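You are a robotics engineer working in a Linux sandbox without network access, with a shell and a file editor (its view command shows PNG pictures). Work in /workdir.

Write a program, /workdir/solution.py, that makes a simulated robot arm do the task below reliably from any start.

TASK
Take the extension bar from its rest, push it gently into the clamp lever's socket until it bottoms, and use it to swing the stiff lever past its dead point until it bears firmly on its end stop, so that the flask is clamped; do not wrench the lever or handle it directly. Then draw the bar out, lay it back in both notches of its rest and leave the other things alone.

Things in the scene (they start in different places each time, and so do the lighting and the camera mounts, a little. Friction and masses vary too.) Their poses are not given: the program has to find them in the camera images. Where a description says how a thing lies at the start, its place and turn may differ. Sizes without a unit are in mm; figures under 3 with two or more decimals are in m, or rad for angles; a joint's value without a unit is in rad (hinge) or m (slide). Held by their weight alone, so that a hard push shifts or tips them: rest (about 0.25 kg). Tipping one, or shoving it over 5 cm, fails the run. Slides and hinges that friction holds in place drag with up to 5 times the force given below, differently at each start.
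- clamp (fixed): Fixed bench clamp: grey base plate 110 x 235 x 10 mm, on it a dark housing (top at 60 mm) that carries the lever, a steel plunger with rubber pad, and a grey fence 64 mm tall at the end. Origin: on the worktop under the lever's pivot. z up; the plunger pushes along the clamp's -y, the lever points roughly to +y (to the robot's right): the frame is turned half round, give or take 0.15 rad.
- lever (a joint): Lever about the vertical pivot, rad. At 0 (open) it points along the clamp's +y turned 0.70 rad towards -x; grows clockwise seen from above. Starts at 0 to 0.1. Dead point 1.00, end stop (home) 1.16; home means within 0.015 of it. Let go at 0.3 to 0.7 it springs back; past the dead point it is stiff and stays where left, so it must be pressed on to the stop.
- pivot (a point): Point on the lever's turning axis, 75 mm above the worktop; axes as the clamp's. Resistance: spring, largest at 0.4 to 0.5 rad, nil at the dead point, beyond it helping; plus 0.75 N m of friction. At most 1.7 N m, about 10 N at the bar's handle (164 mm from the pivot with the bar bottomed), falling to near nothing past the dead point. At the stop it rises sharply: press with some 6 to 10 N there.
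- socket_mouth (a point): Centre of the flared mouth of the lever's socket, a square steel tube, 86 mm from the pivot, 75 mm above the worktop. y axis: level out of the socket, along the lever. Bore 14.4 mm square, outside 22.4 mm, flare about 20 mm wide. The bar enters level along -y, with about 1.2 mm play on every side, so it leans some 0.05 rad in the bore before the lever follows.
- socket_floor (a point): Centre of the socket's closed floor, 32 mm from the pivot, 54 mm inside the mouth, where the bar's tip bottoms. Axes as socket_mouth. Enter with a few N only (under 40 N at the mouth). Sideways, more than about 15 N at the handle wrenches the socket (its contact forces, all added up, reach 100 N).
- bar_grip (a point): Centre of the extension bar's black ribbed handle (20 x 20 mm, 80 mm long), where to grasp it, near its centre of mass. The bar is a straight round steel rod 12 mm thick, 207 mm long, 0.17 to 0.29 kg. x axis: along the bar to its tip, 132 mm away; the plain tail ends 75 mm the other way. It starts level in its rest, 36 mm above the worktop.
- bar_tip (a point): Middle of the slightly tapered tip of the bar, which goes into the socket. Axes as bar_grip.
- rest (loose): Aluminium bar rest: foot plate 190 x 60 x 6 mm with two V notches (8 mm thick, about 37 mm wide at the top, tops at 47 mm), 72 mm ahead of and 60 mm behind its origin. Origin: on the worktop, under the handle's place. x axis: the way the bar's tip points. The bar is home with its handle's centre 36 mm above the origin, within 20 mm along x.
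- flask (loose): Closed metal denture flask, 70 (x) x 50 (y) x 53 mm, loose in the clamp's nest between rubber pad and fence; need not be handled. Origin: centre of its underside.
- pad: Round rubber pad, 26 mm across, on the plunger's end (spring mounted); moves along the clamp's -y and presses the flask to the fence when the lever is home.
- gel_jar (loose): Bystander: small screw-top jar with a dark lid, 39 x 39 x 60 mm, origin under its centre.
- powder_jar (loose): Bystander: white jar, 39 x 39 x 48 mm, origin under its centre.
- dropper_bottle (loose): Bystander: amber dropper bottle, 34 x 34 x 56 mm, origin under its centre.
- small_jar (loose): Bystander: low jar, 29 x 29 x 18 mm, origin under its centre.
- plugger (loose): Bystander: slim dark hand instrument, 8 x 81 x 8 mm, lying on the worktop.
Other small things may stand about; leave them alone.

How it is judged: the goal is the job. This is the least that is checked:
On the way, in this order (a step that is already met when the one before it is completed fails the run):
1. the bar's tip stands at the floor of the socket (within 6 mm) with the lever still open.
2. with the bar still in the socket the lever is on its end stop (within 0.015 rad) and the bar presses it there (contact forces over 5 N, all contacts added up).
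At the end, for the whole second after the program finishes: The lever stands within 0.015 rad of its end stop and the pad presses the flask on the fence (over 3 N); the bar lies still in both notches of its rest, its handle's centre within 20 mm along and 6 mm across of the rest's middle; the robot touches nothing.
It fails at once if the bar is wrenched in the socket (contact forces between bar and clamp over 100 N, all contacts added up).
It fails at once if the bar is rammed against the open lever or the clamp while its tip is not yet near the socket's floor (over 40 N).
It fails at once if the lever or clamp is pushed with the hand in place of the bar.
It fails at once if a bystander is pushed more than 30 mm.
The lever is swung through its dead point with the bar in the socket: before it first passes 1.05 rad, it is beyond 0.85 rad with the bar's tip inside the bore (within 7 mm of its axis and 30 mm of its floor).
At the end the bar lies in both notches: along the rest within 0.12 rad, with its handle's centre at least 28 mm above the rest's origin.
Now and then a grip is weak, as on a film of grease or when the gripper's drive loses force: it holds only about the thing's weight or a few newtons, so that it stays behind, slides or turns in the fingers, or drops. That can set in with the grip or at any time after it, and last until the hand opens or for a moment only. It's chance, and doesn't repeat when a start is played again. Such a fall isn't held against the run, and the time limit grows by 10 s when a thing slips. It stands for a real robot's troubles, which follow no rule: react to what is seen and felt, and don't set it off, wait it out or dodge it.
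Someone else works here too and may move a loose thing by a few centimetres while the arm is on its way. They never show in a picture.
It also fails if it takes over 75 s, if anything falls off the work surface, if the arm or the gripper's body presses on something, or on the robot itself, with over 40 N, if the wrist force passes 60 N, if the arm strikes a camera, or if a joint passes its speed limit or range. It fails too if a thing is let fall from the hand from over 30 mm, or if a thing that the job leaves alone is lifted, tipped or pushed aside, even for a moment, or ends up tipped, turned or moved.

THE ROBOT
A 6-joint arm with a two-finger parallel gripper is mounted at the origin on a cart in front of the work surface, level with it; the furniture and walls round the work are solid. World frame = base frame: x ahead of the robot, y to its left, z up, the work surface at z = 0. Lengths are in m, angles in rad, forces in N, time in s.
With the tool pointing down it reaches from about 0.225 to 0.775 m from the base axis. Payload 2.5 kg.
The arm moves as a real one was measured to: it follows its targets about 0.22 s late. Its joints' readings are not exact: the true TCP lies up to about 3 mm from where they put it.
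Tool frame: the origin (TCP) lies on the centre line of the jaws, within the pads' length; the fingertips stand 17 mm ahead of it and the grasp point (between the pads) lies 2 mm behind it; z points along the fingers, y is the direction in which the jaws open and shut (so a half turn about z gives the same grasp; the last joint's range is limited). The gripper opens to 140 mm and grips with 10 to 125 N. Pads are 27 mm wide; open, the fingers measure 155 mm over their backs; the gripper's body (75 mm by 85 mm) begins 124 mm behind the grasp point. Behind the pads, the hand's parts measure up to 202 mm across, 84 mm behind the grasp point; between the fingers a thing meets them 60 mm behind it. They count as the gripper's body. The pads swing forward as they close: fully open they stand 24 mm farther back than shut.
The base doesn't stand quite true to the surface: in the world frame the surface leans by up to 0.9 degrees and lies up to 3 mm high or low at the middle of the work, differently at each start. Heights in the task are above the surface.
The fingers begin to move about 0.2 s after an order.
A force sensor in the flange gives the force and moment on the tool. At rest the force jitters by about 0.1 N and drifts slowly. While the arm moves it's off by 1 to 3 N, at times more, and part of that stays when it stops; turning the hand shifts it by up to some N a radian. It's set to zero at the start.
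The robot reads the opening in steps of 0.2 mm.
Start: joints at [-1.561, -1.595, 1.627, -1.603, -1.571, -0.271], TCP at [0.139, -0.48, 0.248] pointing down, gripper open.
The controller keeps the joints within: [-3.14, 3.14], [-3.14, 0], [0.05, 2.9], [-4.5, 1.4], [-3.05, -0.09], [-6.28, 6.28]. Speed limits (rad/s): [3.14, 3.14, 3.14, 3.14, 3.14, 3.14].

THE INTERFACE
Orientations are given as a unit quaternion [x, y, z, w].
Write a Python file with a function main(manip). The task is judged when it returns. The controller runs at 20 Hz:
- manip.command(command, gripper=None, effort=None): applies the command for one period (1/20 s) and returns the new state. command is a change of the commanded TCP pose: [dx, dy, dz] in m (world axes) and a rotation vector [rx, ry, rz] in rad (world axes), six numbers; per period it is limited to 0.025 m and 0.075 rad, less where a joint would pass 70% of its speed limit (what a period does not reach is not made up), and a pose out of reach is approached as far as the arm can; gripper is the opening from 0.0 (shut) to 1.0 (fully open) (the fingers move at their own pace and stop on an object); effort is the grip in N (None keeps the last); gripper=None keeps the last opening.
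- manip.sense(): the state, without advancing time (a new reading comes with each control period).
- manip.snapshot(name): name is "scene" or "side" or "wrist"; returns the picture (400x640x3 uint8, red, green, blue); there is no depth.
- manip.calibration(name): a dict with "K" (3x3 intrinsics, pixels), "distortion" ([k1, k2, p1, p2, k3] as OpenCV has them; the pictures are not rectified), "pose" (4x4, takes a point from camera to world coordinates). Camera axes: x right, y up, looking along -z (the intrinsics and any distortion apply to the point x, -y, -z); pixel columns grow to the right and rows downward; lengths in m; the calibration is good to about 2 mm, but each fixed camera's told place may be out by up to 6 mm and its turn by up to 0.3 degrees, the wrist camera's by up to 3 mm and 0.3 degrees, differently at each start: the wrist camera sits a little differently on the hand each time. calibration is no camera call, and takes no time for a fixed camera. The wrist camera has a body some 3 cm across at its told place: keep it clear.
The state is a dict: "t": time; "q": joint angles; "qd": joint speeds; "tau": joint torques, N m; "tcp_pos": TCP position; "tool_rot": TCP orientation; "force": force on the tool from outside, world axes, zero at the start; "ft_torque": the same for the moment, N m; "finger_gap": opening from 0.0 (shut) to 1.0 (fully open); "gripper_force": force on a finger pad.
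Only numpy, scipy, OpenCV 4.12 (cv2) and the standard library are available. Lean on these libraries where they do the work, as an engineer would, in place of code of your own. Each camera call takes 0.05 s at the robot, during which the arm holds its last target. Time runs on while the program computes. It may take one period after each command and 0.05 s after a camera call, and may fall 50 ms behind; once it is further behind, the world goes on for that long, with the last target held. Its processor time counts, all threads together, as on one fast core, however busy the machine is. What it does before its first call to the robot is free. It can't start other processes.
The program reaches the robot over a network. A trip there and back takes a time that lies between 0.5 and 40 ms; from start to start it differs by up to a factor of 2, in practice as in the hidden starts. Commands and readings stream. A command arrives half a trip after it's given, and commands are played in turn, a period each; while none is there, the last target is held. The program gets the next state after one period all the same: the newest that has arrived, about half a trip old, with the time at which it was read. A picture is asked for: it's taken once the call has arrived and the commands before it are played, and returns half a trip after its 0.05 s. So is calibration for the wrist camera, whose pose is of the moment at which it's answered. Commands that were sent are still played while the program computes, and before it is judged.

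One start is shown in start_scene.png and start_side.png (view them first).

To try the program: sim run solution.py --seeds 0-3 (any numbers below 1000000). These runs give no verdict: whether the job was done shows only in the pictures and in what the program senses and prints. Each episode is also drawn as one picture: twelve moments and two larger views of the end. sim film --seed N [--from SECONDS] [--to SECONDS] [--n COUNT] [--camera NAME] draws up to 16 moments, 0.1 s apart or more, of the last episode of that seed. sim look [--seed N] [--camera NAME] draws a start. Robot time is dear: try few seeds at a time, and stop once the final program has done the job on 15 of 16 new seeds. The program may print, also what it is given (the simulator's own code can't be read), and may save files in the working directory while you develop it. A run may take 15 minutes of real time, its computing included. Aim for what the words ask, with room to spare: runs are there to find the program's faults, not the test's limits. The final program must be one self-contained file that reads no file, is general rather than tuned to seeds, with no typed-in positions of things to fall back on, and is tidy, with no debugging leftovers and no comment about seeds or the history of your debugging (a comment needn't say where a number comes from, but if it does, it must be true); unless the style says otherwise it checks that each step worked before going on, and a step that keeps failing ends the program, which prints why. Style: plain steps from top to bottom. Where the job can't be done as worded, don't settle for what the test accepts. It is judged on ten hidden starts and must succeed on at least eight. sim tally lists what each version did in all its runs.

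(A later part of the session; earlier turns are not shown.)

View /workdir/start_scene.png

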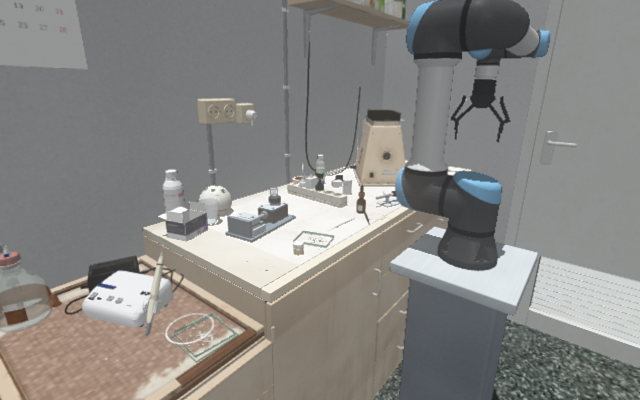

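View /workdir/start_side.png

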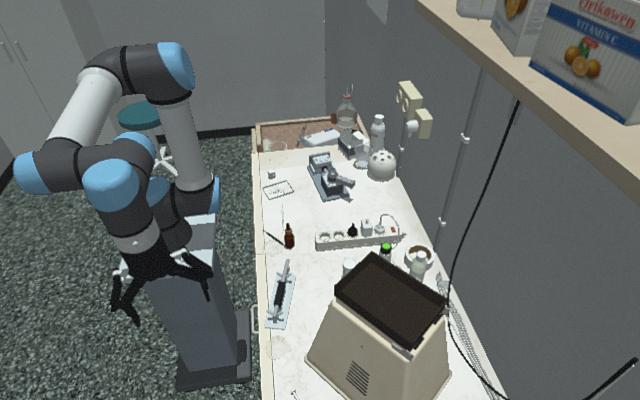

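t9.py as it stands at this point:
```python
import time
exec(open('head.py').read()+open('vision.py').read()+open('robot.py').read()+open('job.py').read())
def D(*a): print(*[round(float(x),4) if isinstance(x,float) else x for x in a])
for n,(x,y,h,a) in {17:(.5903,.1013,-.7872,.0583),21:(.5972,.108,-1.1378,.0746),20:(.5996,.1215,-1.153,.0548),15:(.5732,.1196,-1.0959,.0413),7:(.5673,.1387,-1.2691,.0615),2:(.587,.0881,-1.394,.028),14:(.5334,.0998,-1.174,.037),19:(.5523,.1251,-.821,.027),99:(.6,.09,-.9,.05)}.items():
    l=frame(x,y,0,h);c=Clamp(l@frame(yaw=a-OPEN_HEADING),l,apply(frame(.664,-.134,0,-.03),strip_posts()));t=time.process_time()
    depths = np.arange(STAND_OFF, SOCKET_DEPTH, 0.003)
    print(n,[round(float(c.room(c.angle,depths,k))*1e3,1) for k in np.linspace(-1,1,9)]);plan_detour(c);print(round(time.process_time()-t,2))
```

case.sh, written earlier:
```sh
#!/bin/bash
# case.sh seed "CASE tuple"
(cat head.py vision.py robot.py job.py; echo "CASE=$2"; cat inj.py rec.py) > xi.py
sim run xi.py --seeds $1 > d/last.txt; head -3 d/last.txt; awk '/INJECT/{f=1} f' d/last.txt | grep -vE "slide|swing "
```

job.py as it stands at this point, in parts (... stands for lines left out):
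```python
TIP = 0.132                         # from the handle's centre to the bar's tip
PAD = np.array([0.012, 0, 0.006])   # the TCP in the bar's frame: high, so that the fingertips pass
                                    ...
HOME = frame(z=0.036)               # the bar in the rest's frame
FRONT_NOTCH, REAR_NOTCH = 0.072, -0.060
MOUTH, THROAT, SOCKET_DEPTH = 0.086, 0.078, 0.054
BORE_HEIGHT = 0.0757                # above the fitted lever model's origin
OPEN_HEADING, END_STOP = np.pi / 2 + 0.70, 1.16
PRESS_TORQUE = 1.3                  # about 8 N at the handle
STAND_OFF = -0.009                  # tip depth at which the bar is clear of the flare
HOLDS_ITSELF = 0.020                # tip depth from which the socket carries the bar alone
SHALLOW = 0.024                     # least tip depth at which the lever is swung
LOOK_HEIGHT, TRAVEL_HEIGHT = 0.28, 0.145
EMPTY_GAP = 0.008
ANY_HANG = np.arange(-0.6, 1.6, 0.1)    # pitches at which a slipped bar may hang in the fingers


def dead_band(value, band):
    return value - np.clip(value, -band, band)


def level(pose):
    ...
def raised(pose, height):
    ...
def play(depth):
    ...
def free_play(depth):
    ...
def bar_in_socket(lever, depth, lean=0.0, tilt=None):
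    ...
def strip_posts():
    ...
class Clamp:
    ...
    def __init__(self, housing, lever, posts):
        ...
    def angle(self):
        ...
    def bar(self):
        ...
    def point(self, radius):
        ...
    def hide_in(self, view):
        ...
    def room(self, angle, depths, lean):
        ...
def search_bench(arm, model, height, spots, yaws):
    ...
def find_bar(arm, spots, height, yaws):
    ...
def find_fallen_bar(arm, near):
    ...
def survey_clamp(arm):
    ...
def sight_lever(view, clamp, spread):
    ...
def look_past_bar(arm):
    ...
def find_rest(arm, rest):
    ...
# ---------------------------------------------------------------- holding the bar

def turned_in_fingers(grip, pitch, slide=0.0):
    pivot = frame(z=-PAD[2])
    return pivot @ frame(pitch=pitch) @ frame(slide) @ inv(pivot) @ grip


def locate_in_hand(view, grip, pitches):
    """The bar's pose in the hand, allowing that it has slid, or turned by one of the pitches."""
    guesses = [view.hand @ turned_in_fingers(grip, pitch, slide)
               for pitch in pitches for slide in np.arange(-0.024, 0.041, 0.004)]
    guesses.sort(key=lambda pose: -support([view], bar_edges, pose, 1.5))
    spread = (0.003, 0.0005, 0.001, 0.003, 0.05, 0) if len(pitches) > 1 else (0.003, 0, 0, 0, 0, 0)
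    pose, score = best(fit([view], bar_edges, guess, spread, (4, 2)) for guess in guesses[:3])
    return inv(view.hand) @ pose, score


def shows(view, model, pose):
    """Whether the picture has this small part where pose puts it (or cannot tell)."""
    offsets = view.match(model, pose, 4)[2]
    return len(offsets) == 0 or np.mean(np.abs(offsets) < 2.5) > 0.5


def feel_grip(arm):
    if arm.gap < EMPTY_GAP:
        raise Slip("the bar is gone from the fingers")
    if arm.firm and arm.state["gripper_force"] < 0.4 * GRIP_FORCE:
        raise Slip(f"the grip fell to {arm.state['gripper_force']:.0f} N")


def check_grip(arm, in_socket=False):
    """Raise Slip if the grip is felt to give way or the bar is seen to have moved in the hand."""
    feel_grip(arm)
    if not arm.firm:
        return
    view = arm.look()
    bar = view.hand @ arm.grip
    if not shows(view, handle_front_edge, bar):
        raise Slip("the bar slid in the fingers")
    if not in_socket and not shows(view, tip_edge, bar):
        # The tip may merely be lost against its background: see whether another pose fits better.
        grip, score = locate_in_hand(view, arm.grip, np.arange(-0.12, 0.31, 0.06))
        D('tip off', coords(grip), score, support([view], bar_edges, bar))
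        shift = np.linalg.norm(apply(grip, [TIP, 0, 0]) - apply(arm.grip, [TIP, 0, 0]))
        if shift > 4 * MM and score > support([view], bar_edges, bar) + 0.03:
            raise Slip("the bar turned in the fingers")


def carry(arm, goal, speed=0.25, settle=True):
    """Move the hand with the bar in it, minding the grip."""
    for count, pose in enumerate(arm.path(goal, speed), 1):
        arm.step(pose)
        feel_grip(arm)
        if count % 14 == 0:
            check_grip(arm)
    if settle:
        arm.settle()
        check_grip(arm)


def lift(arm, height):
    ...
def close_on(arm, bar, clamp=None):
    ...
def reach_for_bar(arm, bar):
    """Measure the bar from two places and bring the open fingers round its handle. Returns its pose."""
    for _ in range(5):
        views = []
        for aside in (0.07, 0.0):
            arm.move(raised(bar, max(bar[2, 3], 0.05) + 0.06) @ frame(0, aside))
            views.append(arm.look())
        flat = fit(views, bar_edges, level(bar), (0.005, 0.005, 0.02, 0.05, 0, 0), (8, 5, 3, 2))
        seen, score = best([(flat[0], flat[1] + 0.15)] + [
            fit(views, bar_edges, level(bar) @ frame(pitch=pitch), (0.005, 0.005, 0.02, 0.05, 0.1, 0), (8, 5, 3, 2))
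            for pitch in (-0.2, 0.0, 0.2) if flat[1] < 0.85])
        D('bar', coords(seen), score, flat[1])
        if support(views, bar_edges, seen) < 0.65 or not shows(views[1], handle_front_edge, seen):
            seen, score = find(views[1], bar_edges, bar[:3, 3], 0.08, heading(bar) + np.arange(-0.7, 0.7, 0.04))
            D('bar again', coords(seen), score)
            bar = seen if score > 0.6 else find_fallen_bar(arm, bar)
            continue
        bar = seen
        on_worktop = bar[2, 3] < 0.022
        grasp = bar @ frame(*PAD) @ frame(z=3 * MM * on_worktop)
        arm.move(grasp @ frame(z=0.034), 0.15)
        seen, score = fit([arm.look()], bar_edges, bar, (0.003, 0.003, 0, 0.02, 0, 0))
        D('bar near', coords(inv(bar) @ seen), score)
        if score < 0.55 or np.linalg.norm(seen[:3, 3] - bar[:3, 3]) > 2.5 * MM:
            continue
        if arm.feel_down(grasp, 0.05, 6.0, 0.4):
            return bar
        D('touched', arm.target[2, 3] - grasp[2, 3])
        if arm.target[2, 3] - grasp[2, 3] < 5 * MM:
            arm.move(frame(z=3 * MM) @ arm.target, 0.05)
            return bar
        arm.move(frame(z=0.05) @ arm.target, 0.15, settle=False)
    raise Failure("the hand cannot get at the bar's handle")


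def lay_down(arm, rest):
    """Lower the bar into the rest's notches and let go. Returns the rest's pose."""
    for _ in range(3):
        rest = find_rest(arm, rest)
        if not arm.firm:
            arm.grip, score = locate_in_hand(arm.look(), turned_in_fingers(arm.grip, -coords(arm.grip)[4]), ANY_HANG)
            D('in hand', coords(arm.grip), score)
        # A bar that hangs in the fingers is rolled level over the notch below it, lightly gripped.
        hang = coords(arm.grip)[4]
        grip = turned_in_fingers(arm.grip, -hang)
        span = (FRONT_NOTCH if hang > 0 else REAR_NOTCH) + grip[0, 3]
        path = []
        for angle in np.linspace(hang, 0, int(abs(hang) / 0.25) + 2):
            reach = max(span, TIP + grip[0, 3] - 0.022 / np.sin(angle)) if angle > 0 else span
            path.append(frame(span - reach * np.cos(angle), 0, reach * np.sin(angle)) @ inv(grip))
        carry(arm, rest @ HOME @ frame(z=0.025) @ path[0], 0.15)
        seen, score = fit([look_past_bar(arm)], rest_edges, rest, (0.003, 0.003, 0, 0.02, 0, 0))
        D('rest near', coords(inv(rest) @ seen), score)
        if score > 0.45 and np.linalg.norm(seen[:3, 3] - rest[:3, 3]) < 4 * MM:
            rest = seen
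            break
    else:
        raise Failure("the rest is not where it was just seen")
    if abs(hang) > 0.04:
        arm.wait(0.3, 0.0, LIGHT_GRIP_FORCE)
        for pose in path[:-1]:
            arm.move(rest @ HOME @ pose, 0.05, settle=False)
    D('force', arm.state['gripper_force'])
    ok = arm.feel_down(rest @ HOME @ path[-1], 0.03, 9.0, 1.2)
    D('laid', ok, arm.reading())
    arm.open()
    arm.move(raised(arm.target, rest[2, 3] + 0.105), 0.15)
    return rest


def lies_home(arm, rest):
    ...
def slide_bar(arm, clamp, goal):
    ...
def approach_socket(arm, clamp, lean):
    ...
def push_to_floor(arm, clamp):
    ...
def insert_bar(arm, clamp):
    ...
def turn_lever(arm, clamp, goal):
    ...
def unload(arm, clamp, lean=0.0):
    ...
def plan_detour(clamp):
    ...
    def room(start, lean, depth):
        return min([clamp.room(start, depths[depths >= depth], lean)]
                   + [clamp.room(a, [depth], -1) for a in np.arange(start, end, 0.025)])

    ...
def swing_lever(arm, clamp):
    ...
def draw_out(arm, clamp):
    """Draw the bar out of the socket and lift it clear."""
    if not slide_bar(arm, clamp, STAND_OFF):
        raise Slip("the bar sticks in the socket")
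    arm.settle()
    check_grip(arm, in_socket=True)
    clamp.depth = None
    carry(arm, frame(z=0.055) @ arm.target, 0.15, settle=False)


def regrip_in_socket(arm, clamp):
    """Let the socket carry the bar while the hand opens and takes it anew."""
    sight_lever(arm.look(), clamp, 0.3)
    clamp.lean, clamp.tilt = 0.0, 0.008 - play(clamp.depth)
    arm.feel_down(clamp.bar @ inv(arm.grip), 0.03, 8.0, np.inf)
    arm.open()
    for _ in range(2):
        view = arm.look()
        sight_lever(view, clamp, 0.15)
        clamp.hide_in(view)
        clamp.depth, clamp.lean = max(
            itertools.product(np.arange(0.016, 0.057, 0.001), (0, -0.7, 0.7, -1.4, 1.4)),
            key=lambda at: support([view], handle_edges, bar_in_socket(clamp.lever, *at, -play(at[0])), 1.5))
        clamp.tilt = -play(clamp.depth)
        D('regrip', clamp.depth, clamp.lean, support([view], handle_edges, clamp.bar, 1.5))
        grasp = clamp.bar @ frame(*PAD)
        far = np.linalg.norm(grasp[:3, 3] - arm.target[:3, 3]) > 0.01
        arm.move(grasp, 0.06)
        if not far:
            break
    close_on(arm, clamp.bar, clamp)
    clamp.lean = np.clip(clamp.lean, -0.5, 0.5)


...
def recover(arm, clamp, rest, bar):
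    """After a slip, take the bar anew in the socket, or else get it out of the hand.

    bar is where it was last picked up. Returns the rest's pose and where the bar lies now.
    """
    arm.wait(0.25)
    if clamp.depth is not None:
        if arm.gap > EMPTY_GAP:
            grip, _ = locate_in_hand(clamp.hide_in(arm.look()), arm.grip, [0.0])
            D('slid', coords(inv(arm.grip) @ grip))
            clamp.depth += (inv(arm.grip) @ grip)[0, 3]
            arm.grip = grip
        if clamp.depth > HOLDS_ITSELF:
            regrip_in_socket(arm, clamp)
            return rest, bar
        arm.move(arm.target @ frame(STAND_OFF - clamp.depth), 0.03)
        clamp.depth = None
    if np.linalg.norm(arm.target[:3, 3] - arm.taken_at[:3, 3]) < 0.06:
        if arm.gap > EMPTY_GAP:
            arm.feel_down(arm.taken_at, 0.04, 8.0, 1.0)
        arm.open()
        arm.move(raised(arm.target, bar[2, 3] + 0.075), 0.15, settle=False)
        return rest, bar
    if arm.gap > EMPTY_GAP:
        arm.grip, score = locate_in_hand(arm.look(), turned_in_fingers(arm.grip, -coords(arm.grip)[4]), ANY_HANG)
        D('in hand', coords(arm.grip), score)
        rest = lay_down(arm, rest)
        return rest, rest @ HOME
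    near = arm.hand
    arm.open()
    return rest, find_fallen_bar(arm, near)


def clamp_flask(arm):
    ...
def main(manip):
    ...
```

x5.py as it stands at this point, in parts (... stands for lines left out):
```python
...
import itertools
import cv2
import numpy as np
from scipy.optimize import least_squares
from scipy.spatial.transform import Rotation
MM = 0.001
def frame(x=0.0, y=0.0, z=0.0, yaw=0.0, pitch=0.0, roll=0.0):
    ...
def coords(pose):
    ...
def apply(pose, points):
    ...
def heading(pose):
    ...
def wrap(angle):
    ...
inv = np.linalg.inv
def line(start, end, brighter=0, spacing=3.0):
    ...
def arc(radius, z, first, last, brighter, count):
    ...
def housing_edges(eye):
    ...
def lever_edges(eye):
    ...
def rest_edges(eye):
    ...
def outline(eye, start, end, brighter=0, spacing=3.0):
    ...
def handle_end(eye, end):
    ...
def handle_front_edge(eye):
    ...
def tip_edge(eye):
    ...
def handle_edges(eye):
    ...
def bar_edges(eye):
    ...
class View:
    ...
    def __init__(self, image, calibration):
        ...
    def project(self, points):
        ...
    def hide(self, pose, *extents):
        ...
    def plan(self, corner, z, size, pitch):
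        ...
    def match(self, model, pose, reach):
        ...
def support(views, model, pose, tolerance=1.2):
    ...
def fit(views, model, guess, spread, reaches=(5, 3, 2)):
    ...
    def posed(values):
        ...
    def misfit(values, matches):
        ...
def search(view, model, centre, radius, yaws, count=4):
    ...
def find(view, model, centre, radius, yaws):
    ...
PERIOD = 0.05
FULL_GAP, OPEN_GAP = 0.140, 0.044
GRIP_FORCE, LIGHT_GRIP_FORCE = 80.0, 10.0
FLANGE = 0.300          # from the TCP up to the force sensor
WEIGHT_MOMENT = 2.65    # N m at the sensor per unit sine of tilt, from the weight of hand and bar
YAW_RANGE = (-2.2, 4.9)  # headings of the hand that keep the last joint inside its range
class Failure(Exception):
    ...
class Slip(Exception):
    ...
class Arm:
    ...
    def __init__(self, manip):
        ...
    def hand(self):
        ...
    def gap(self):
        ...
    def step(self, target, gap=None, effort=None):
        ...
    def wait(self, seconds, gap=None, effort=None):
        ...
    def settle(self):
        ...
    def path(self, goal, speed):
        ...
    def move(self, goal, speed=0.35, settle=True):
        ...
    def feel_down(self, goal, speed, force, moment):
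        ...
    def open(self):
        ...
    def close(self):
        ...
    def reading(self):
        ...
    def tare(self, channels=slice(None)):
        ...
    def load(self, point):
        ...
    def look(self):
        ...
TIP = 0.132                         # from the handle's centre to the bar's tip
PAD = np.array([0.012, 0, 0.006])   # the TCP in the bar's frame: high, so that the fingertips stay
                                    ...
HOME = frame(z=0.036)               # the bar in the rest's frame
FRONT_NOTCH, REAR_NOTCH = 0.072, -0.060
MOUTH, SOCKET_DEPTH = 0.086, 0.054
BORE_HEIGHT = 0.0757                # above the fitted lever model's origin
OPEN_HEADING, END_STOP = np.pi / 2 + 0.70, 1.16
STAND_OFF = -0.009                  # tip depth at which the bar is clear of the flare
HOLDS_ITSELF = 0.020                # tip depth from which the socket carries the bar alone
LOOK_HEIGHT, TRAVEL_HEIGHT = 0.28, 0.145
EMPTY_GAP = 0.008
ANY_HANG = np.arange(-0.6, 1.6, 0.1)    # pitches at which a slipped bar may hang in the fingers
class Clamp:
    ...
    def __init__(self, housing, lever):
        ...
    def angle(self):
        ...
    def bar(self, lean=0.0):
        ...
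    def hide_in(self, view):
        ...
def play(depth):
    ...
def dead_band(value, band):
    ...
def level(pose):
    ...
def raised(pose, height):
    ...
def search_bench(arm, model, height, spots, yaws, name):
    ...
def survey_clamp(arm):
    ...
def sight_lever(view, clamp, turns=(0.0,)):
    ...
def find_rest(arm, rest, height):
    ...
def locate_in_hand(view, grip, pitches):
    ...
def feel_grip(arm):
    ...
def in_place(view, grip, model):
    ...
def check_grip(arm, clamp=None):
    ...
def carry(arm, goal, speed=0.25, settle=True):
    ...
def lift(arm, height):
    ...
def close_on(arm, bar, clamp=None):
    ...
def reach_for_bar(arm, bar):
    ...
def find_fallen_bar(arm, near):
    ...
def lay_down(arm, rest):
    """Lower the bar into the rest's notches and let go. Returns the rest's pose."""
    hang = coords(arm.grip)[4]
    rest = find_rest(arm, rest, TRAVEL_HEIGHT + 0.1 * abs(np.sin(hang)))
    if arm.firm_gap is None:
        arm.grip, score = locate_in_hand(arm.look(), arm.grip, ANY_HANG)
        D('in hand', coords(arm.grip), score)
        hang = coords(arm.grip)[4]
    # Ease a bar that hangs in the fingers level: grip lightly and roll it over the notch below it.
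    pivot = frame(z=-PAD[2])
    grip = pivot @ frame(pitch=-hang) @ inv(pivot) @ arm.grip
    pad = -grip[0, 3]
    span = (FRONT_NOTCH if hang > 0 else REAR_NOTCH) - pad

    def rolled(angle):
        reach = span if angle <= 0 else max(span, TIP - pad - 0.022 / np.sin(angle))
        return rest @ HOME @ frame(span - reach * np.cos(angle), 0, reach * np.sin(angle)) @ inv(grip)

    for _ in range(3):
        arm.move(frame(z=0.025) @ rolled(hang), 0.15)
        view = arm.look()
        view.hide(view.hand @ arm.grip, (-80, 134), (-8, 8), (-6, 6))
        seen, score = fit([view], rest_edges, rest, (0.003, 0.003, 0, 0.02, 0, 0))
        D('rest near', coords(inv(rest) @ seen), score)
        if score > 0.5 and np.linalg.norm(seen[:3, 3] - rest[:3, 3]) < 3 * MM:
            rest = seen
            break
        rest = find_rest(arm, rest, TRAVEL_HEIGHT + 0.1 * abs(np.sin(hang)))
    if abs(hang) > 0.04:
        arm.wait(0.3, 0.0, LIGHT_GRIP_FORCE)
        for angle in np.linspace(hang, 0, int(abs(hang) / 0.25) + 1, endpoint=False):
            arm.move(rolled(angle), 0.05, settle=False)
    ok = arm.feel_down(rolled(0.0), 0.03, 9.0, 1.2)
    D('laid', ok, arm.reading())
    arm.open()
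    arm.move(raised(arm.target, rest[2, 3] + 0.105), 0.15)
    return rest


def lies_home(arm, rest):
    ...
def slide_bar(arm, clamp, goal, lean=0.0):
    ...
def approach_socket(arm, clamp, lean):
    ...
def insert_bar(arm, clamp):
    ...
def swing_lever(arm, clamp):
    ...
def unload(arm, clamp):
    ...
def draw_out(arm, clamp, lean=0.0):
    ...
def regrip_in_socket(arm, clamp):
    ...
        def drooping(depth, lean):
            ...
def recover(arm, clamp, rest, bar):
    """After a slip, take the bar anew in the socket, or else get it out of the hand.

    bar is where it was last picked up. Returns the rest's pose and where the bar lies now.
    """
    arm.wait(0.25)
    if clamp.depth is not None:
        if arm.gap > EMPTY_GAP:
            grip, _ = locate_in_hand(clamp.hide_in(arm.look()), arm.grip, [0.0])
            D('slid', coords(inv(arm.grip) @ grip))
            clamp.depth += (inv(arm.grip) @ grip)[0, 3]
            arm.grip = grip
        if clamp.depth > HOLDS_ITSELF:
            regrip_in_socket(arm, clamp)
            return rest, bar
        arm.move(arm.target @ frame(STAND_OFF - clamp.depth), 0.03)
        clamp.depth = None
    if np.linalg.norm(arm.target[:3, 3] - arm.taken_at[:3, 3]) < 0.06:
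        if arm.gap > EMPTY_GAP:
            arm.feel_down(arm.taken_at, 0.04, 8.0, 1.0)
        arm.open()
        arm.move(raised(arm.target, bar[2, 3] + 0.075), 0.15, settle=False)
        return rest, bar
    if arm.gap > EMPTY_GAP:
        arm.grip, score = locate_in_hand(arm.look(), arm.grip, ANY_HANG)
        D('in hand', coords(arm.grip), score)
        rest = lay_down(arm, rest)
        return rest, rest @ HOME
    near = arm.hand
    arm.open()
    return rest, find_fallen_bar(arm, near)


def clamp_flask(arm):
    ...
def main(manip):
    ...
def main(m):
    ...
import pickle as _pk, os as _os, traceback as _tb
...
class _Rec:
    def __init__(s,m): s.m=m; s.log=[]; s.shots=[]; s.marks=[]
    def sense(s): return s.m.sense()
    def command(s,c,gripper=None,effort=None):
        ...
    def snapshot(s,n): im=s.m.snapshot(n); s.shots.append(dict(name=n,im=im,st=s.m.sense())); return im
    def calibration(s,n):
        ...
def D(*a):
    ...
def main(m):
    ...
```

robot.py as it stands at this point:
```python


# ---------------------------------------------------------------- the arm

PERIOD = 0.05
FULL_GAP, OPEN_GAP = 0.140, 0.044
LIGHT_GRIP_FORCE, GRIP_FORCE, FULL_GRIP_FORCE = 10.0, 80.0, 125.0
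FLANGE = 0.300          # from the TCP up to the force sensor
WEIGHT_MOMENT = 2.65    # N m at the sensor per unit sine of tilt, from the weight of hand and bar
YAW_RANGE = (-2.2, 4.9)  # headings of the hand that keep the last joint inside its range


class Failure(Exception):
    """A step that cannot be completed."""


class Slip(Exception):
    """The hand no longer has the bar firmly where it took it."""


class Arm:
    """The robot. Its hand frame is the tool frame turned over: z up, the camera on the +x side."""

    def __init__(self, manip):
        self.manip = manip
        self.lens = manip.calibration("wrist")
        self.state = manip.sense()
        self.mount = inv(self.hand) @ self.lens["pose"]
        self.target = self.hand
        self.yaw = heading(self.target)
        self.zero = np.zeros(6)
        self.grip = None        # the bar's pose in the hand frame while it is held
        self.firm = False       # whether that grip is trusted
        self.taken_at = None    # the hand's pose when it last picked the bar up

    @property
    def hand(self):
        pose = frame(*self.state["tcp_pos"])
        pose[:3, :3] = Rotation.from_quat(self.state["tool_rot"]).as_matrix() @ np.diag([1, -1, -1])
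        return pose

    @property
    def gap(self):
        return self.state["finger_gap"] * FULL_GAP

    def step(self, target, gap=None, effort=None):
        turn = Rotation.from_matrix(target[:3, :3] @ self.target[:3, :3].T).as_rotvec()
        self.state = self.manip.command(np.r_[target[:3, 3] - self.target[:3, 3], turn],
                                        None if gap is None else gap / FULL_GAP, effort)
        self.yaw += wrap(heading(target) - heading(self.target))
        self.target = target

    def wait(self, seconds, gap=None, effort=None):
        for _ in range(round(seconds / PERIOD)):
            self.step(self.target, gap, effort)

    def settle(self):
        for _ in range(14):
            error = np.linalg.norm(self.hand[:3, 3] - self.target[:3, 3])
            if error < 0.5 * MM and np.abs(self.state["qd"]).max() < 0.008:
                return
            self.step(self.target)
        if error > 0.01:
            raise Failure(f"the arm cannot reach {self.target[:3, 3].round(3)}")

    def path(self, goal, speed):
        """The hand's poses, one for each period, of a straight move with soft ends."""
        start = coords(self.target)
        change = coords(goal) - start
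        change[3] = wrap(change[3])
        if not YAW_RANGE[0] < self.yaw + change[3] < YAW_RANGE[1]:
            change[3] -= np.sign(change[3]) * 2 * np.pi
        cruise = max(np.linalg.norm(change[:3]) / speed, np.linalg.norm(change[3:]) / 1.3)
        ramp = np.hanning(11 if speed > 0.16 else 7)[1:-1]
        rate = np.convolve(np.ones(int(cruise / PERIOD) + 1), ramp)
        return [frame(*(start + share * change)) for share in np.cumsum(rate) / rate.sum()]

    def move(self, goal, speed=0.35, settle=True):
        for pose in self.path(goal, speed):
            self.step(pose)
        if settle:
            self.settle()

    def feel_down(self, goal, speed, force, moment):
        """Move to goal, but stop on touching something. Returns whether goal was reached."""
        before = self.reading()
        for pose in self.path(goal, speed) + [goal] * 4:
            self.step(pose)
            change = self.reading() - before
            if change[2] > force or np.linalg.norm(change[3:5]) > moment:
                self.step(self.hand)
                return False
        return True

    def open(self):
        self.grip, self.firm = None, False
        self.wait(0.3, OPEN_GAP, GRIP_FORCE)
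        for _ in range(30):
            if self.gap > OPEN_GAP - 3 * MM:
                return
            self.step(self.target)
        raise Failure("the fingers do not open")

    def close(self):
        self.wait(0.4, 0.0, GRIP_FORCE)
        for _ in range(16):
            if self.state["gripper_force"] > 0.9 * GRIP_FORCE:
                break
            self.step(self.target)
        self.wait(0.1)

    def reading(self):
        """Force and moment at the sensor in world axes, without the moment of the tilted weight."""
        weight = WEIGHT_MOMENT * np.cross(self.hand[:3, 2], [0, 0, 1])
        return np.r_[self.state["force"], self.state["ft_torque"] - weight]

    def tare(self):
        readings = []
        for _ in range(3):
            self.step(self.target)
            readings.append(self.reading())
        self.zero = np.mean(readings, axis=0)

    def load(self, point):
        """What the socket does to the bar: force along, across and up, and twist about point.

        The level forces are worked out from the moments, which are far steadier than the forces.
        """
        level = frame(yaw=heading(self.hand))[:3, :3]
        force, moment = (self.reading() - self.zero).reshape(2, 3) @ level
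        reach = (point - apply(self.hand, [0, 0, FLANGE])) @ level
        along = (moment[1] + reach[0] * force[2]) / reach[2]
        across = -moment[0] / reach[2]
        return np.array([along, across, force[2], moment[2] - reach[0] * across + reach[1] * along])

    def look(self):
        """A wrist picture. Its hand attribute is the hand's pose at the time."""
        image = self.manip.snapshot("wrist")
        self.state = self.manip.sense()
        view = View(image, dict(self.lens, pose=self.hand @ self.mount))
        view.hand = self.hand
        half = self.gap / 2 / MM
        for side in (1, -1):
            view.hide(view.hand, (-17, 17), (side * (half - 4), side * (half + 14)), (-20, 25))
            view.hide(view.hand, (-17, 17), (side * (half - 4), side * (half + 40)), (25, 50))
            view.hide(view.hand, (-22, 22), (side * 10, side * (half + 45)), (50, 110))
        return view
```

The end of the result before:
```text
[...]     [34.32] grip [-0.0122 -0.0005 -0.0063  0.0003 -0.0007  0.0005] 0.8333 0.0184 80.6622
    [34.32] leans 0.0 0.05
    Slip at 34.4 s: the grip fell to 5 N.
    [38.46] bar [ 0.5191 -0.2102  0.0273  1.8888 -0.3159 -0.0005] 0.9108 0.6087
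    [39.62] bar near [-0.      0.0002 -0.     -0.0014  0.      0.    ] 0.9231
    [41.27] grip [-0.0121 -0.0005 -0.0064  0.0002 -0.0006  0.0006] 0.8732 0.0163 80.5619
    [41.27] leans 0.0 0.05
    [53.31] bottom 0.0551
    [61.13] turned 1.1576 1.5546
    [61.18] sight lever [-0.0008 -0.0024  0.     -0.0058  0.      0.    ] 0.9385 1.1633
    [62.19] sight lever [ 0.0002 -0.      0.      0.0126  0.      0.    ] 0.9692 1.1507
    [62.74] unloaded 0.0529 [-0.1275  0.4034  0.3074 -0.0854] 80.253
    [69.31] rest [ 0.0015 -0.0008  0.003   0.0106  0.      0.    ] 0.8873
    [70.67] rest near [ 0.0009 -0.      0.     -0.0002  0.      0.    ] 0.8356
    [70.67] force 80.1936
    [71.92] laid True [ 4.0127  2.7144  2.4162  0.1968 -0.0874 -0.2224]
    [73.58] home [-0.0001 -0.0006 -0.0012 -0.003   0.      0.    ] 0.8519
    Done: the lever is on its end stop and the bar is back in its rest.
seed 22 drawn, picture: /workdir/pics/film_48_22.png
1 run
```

```bash
cd /workdir; python3 - <<'E'
s=open('job.py').read()
def rep(a,b):
    global s
    assert a in s,a
    s=s.replace(a,b)
rep('''                   + [clamp.room(a, [depth], -1) for a in np.arange(start, end, 0.025)])''','''                   + [clamp.room(start, [depth], taken_up) for taken_up in np.arange(lean, -1, -0.2)]
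                   + [clamp.room(a, [depth], -1) for a in np.arange(start, end, 0.04)])''')
rep('''            fit(views, bar_edges, level(bar) @ frame(pitch=pitch), (0.005, 0.005, 0.02, 0.05, 0.1, 0), (8, 5, 3, 2))
            for pitch in (-0.2, 0.0, 0.2) if flat[1] < 0.85])''','''            fit(views, bar_edges, flat[0] @ frame(pitch=pitch), (0.005, 0.005, 0.02, 0.05, 0.1, 0), (8, 5, 3, 2))
            for pitch in (-0.45, -0.3, -0.15, 0.15, 0.3, 0.45) if flat[1] < 0.8])''')
open('job.py','w').write(s)
E
python3 t9.py | grep -v '\['
cat head.py vision.py robot.py job.py post.py rec.py > x4.py; sim run x4.py --seeds 17 | awk '/peaks|seed/{print} /bottom/{f=1} f' | head -50; ./case.sh 23 "('approach_socket',2.0,'grease',.0199)"
```

```text
detour 0.0583 0.3583 0.5883 0.3283 -1 0.024 0.6683 -0.0002
0.72
detour 0.0746 0.0746 0.2846 0.0746 -0.5 0.024 0.3646 0.0007
0.19
detour 0.0548 0.1148 0.2548 0.0548 0 0.027 0.3348 0.0043
0.54
detour 0.0413 0.1113 0.1813 0.0413 0 0.03 0.2713 0.0018
0.48
0.09
0.09
0.09
0.09
detour 0.05 0.19 0.51 0.05 0 0.027 0.59 -0.0058
0.77
seed 17: ran (65.52 s, 1.21 s of it while the program computed)
  peaks (forces smoothed over 0.04 s; joint_speed as a share of its limit): {'wrist_N': 27.18, 'joint_speed': 0.41}
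    [28.74] bottom 0.0555
    [29.32] detour 0.0574 0.3474 0.5874 0.3174 -1 0.024 0.6674 -0.0016
    [29.82] swing 0.0574 -0.0003 [-1.2461 -1.8803 -0.9548  0.1503 -0.0447] 0.054 0.0158
    [30.32] swing 0.1479 -0.0058 [ -2.4946 -15.2258  -4.1561   1.5503  -0.039 ] 0.054 0.0158
    [30.88] swing 0.2628 -0.0048 [ -1.7048 -17.2575  -3.3996   1.8532   0.0496] 0.054 0.0158
    [31.38] swing 0.3051 -0.0025 [ -1.6337 -18.6719  -2.2616   2.0136   0.0691] 0.054 0.0158
    [32.03] turned 0.3181 2.0315
    [32.09] sight lever [ 0.0002 -0.0012  0.      0.0101  0.      0.    ] 0.9403 0.3081
    [33.04] sight lever [-0.      0.0004  0.      0.001   0.      0.    ] 0.9385 0.3071
    [33.39] unloaded 0.0541 [ 0.144  -0.0259 -0.4907 -0.0176] 79.5117
    [33.90] slide 0.0429 0.0545 [ 0.1609  0.1299 -0.8141] 0.0051
    [34.45] slide 0.0304 0.1051 [ 0.273   0.1075 -0.1481] 0.0051
    [35.40] swing 0.3071 -0.0645 [ 2.2399 -5.1636 -0.2958  0.4955  0.065 ] 0.024 0.0132
    [35.90] swing 0.3332 -0.0431 [  6.3287 -23.8591  -3.6371   2.1973   0.2681] 0.024 0.0132
    [36.40] swing 0.3805 -0.0141 [  4.8697 -25.3058  -2.56     2.2804   0.2641] 0.024 0.0132
    [36.90] swing 0.4274 0.0145 [  3.9748 -26.1096  -2.1192   2.3245   0.259 ] 0.024 0.0132
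    [37.40] swing 0.4709 0.0404 [  3.8277 -26.9058  -1.7823   2.3149   0.1963] 0.024 0.0132
    [37.90] swing 0.5259 0.0578 [  3.8469 -27.9163  -1.4864   2.3267   0.1423] 0.024 0.0132
    [38.40] swing 0.6138 0.0695 [  4.5498 -28.8765  -1.5915   2.3389   0.0998] 0.024 0.0132
    [38.90] swing 0.6847 0.0742 [  5.9981 -28.4553  -1.6985   2.2207   0.0201] 0.024 0.0132
    [39.40] swing 0.7062 0.0742 [  6.7256 -27.7154  -1.925    2.1511   0.0057] 0.024 0.0132
    [39.75] turned 0.7082 2.1225
    [39.81] sight lever [-0.0016  0.0003  0.     -0.013   0.      0.    ] 0.68 0.7212
    [40.66] sight lever [-0.0002  0.0007  0.      0.0012  0.      0.    ] 0.58 0.7201
    [41.06] unloaded 0.023 [-0.4938  1.5746  2.7334 -0.1085] 129.2549
    [41.56] slide 0.0302 0.106 [-1.798  -1.8088  2.8615] 0.0044
    [42.12] slide 0.0382 0.0677 [-1.2285 -1.7424  1.5292] 0.0046
    [42.67] slide 0.0468 0.046 [-0.8855 -1.7415  0.7795] 0.0047
    [43.23] slide 0.0518 0.0376 [-0.8822 -1.6962  1.062 ] 0.0047
    [43.83] slide 0.0541 0.0343 [-3.6297 -0.7082  1.0321] 0.0047
    [44.08] bottom 0.0546
    [44.93] swing 0.7201 -0.0002 [-1.5046 -1.1086  0.4774  0.0866 -0.0267] 0.0531 0.0132
    [45.43] swing 0.8186 0.0013 [ -0.0623 -17.9459  -4.7532   1.9295   0.0573] 0.0531 0.0132
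    [45.98] swing 0.9419 -0.0001 [ -0.6564 -16.0277  -2.0793   1.5678  -0.1041] 0.0531 0.0132
    [46.48] swing 1.0617 -0.0045 [ -0.9039 -12.0307  -1.2626   1.138   -0.1148] 0.0531 0.0132
    [47.04] swing 1.0971 -0.0103 [-0.8692 -8.4359  0.4726  0.7953 -0.076 ] 0.0531 0.0132
    [47.54] swing 1.1114 -0.0112 [-0.8957 -7.33    0.9344  0.7298 -0.0265] 0.0531 0.0132
    [48.09] swing 1.1237 -0.0099 [  0.0576 -11.748   -0.2489   1.3369   0.1145] 0.0531 0.0132
    [48.39] turned 1.1237 1.5117
    [48.45] sight lever [ 0.0014 -0.0012  0.     -0.0158  0.      0.    ] 0.9254 1.1395
    [49.50] sight lever [-0.001   0.0001  0.      0.003   0.      0.    ] 0.9231 1.1365
    [49.85] unloaded 0.0533 [-0.4538 -0.2528  2.4102  0.0685] 129.2087
    [50.36] slide 0.0437 0.0525 [ 1.6358 -0.1376  1.1209] 0.0042
    [50.91] slide 0.0334 0.0874 [ 1.4355 -0.0654  0.9852] 0.0043
    [51.47] slide 0.0228 0.1895 [ 1.2783 -0.0958  1.377 ] 0.0043
    [51.97] slide 0.0116 0.208 [ 0.394  -0.183   0.6334] 0.0044
    [52.47] slide -0.0009 0.208 [-0.1824 -0.1478 -0.2812] 0.0044
    [56.04] rest [ 0.0002  0.0013 -0.0078 -0.0035  0.      0.    ] 0.7639
seed 23: ran (62.2 s, 1.23 s of it while the program computed)
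  peaks (forces smoothed over 0.04 s; joint_speed as a share of its limit): {'wrist_N': 25.03, 'joint_speed': 0.32}
  printed:
    [18.62] INJECT ('approach_socket', 2.0, 'grease', 0.0199)
    [18.68] true force 78.8353 0.016
    [19.23] true force 1.5196 0.0198
    [19.73] true force 1.5172 0.0198
    [20.28] true force 1.5178 0.0198
    Slip at 29.3 s: the bar slid in the fingers.
    [29.57] slid [-0.0246  0.      0.      0.      0.     -0.    ]
    [29.62] sight lever [-0.0003  0.0007  0.     -0.0115  0.      0.    ] 0.8919 0.0638
    [30.58] sight lever [ 0.0003  0.0001  0.     -0.0037  0.      0.    ] 0.9054 0.0675
    [30.72] regrip 0.056 0.7 0.7
    [31.82] grip [-0.0142 -0.0007 -0.0062  0.0015 -0.0003 -0.0002] 0.56 0.0157 80.4893
    [31.87] leans 0.5 0.0063
    [32.38] bottom 0.0566
    [32.96] detour 0.0675 0.1175 0.2375 0.0675 0 0.027 0.3275 0.0044
    [33.01] sight lever [-0.0002 -0.0005  0.      0.0057  0.      0.    ] 0.8784 0.0618
    [33.62] sight lever [ 0.0001  0.0001  0.     -0.001   0.      0.    ] 0.8784 0.0628
    [33.87] unloaded 0.0541 [-1.6286  0.046   0.1238  0.0264] 79.9577
    [38.48] turned 0.3688 2.2986
    [38.52] sight lever [-0.0009 -0.0021  0.      0.031   0.      0.    ] 0.82 0.3378
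    [39.38] sight lever [-0.      0.0008  0.      0.0002  0.      0.    ] 0.82 0.3376
    [39.78] unloaded 0.0261 [-0.6224  1.5144  2.5369 -0.0287] 129.1577
    [42.40] bottom 0.0544
    [48.67] turned 1.1504 1.4303
    [48.73] sight lever [ 0.0004 -0.0015  0.     -0.0083  0.      0.    ] 0.8514 1.1587
    [49.48] sight lever [0.0002 0.0003 0.     0.0022 0.     0.    ] 0.9459 1.1565
    [49.88] unloaded 0.0533 [-1.627   1.2091  2.8653  0.2239] 129.1487
    [56.64] rest [-0.0004 -0.0001 -0.0164  0.0001  0.      0.    ] 0.9861
    [58.06] rest near [ 0.0004  0.0002  0.     -0.0066  0.      0.    ] 0.6933
    [58.06] force 128.8989
    [59.21] laid False [-11.0205   2.8848  15.4726   0.1978  -0.6733   0.3854]
    [60.84] home [-0.0004  0.0009 -0.0003 -0.0179  0.      0.    ] 0.9151
    Done: the lever is on its end stop and the bar is back in its rest.
seed 23 drawn, picture: /workdir/pics/film_50_23.png
1 run
```

```bash
cd /workdir; ls; python3 - <<'E'
s=open('job.py').read()
def rep(a,b):
    global s
    assert a in s,a
    s=s.replace(a,b)
rep("arm.wait(0.3, 0.0, LIGHT_GRIP_FORCE)","arm.wait(0.3, LIGHT_GAP)")
rep("EMPTY_GAP = 0.008\n","EMPTY_GAP, LIGHT_GAP = 0.008, 0.0192    # finger gaps: no bar in them; just holding the handle\n")
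rep("rest @ HOME @ path[-1], 0.03, 9.0, 1.2)","rest @ HOME @ path[-1], 0.025, 6.5, 0.7)")
rep('''def locate_in_hand(view, grip, pitches):
    """The bar's pose in the hand, allowing that it has slid, or turned by one of the pitches."""
    guesses = [view.hand @ turned_in_fingers(grip, pitch, slide)
               for pitch in pitches for slide in np.arange(-0.024, 0.041, 0.004)]''','''def locate_in_hand(view, grip, pitches):
    """The bar's pose in the hand, allowing that it has slid, or turned to one of the pitches."""
    guesses = [view.hand @ turned_in_fingers(grip, pitch - coords(grip)[4], slide)
               for pitch in pitches for slide in np.arange(-0.008, 0.033, 0.004)]''')
s=s.replace("locate_in_hand(arm.look(), turned_in_fingers(arm.grip, -coords(arm.grip)[4]), ANY_HANG)","locate_in_hand(arm.look(), arm.grip, ANY_HANG)")
rep('''def check_grip(arm, in_socket=False):
    """Raise Slip if the grip is felt to give way or the bar is seen to have moved in the hand."""
    feel_grip(arm)
    if not arm.firm:''','''def check_grip(arm, in_socket=False):
    """Raise Slip if the bar is seen to have moved in the hand."""
    if not arm.firm:''')
rep('''def feel_grip(arm):
''','''def feel_grip(arm):
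    """Raise Slip if the fingers are felt to give way."""
''')
rep('''            feel_grip(arm)
            if count % 8 == 0:
                check_grip(arm, in_socket=True)
''','''            feel_grip(arm)
        if count % (12 if way > 0 else 7) == 0:
            check_grip(arm, in_socket=True)
''')
rep("clamp.lean, clamp.tilt = 0.0, 0.008 - play(clamp.depth)\n    arm.feel_down(clamp.bar @ inv(arm.grip), 0.03, 8.0, np.inf)","clamp.lean, clamp.tilt = 0.0, 0.008 - play(clamp.depth + 0.006)\n    arm.feel_down(clamp.bar @ inv(arm.grip), 0.03, 6.0, np.inf)")
rep("    arm.wait(0.25)\n    if clamp.depth is not None:","    arm.wait(0.4)\n    if clamp.depth is not None:")
rep('''    arm.settle()
    check_grip(arm, in_socket=True)
    clamp.depth = None''','''    arm.settle()
    check_grip(arm, in_socket=True)
    clamp.depth = None''')
open('job.py','w').write(s)
s=open('robot.py').read()
rep("LIGHT_GRIP_FORCE, GRIP_FORCE, FULL_GRIP_FORCE = 10.0, 80.0, 125.0","GRIP_FORCE, FULL_GRIP_FORCE = 80.0, 125.0")
open('robot.py','w').write(s)
E
./case.sh 24 "('turn_lever',2.0,'weak',.0199)"; ./case.sh 25 "('draw_out',0.0,'grease',.0203)"; ./case.sh 26 "('approach_socket',2.0,'brief',.0204,.1)"
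```

```text
case.sh
d
dbg.py
e1.py
e2.py
e3.py
e5.py
head.py
inj.py
job.py
lib0.py
p0.py
p1.py
pics
post.py
rec.py
robot.py
start_scene.png
start_side.png
t1.py
t2.py
t3.py
t4.py
t5.py
t6.py
t7.py
t8.py
t9.py
vision.py
vt.py
x1.py
x2.py
x3.py
x4.py
x5.py
xi.py
seed 24: ran (54.57 s, 1.23 s of it while the program computed)
  peaks (forces smoothed over 0.04 s; joint_speed as a share of its limit): {'wrist_N': 20.59, 'joint_speed': 0.39}
  printed:
    [32.04] INJECT ('turn_lever', 2.0, 'weak', 0.0199)
    Slip at 32.3 s: the grip fell to 9 N.
    [32.74] slid [ 0.      0.      0.     -0.      0.0007  0.    ]
    [32.85] sight lever [-0.0014 -0.      0.     -0.0127  0.      0.    ] 1.0 0.4518
    [34.05] sight lever [-0.      0.0003  0.     -0.0034  0.      0.    ] 1.0 0.4551
    [34.19] regrip 0.053 0 0.8
    [35.34] grip [-0.0115  0.002  -0.0063 -0.0028 -0.0004  0.001 ] 0.5 0.0161 80.5701
    [35.39] leans 0.25 0.0056
    [36.30] bottom 0.0553
    [40.76] turned 1.1033 1.7648
    [40.81] sight lever [-0.0011  0.001   0.     -0.0537  0.      0.    ] 1.0 1.157
    [41.76] sight lever [0.0003 0.0001 0.     0.0023 0.     0.    ] 1.0 1.1547
    [42.01] unloaded 0.0531 [-0.2643 -0.3465  0.8217  0.016 ] 80.2899
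    [48.76] rest [0.0069 0.0018 0.0037 0.023  0.     0.    ] 0.9054
    [50.12] rest near [ 0.0003  0.0012  0.     -0.0256  0.      0.    ] 0.9211
    [50.12] force 80.2273
    [51.57] laid False [ 5.9334  2.006   8.6944  0.4808 -0.333   0.1414]
    [53.18] home [ 0.0003 -0.0004 -0.0011 -0.0003  0.      0.    ] 0.9279
    Done: the lever is on its end stop and the bar is back in its rest.
seed 24 drawn, picture: /workdir/pics/film_51_24.png
1 run
seed 25: stopped at 75.00 s: out of time (75.0 s, 1.34 s of it while the program computed)
  peaks (forces smoothed over 0.04 s; joint_speed as a share of its limit): {'wrist_N': 25.82, 'joint_speed': 0.39}
  printed:
    [55.46] INJECT ('draw_out', 0.0, 'grease', 0.0203)
    [55.92] true force 0.0 0.0203
    Slip at 56.3 s: the bar slid in the fingers.
    [56.47] true force 0.033 0.0203
    [56.73] slid [ 0.0141 -0.     -0.     -0.      0.0006  0.    ]
    [56.77] sight lever [-0.0001 -0.0005  0.      0.0066  0.      0.    ] 0.88 1.1307
    [57.08] true force 0.0324 0.0203
    [57.98] sight lever [-0.0002  0.0012  0.     -0.0223  0.      0.    ] 0.94 1.153
    [58.11] regrip 0.022 0 0.58
    [59.31] sight lever [-0.0005  0.0002  0.     -0.0054  0.      0.    ] 0.66 1.1584
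    [59.44] regrip 0.055 0.7 0.6786
    [61.29] grip [-0.0154  0.0007 -0.0063  0.0131 -0.0001  0.0008] 0.42 0.016 81.0374
    Slip at 61.7 s: the bar slid in the fingers.
    [62.15] slid [-0.0027  0.0001  0.     -0.      0.0001  0.    ]
    [62.21] sight lever [ 0.0008 -0.0001  0.      0.0102  0.      0.    ] 0.9538 1.1482
    [63.31] sight lever [-0.0002  0.0003  0.     -0.0072  0.      0.    ] 0.8769 1.1554
    [63.46] regrip 0.048 -0.7 0.3529
    [64.72] grip [-0.0124  0.0006 -0.0062  0.0142 -0.0001  0.0005] 0.6 0.016 80.9904
    [72.88] rest [0.0037 0.0031 0.0063 0.0022 0.     0.    ] 0.7536
    [74.28] rest near [ 0.     -0.0002  0.      0.0014  0.      0.    ] 0.6301
    [74.28] force 80.4352
seed 25 drawn, picture: /workdir/pics/film_52_25.png
1 run
seed 26: ran (63.98 s, 1.5 s of it while the program computed)
  peaks (forces smoothed over 0.04 s; joint_speed as a share of its limit): {'wrist_N': 18.51, 'joint_speed': 0.41}
  printed:
    [21.15] INJECT ('approach_socket', 2.0, 'brief', 0.0204, 0.1)
    Slip at 21.5 s: the grip fell to 0 N.
    [24.41] search bar_edges [ 0.529  -0.2791  0.0099  2.1376  0.      0.    ] 1.0
    [27.07] bar [ 0.5319 -0.2793  0.0104  2.1395  0.      0.    ] 1.0884 0.9384
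    [28.23] bar near [-0.      0.      0.     -0.0021  0.      0.    ] 0.9231
    [29.88] grip [-0.012   0.0008 -0.0095 -0.0049 -0.0011  0.0004] 0.9306 0.0158 79.3141
    [29.88] leans 0.0 0.0233
    [41.62] bottom 0.0555
    [50.44] turned 1.1839 1.4888
    [50.49] sight lever [-0.0001 -0.0041  0.      0.0185  0.      0.    ] 0.8676 1.1654
    [51.45] sight lever [0.0001 0.0005 0.     0.0013 0.     0.    ] 0.8923 1.1641
    [51.85] unloaded 0.0538 [ 0.1624 -0.0783 -0.3102  0.0012] 79.0124
    [58.18] rest [-0.0006  0.0007 -0.0012  0.0122  0.      0.    ] 0.8169
    [59.54] rest near [ 0.0003 -0.0002  0.     -0.0017  0.      0.    ] 0.88
    [59.54] force 79.0071
    [60.99] laid False [ 1.118   1.3445  4.9773  0.3514 -0.6236 -0.0147]
    [62.58] home [-0.     -0.0014  0.0004 -0.0005  0.      0.    ] 0.9908
    Done: the lever is on its end stop and the bar is back in its rest.
seed 26 drawn, picture: /workdir/pics/film_53_26.png
1 run
```

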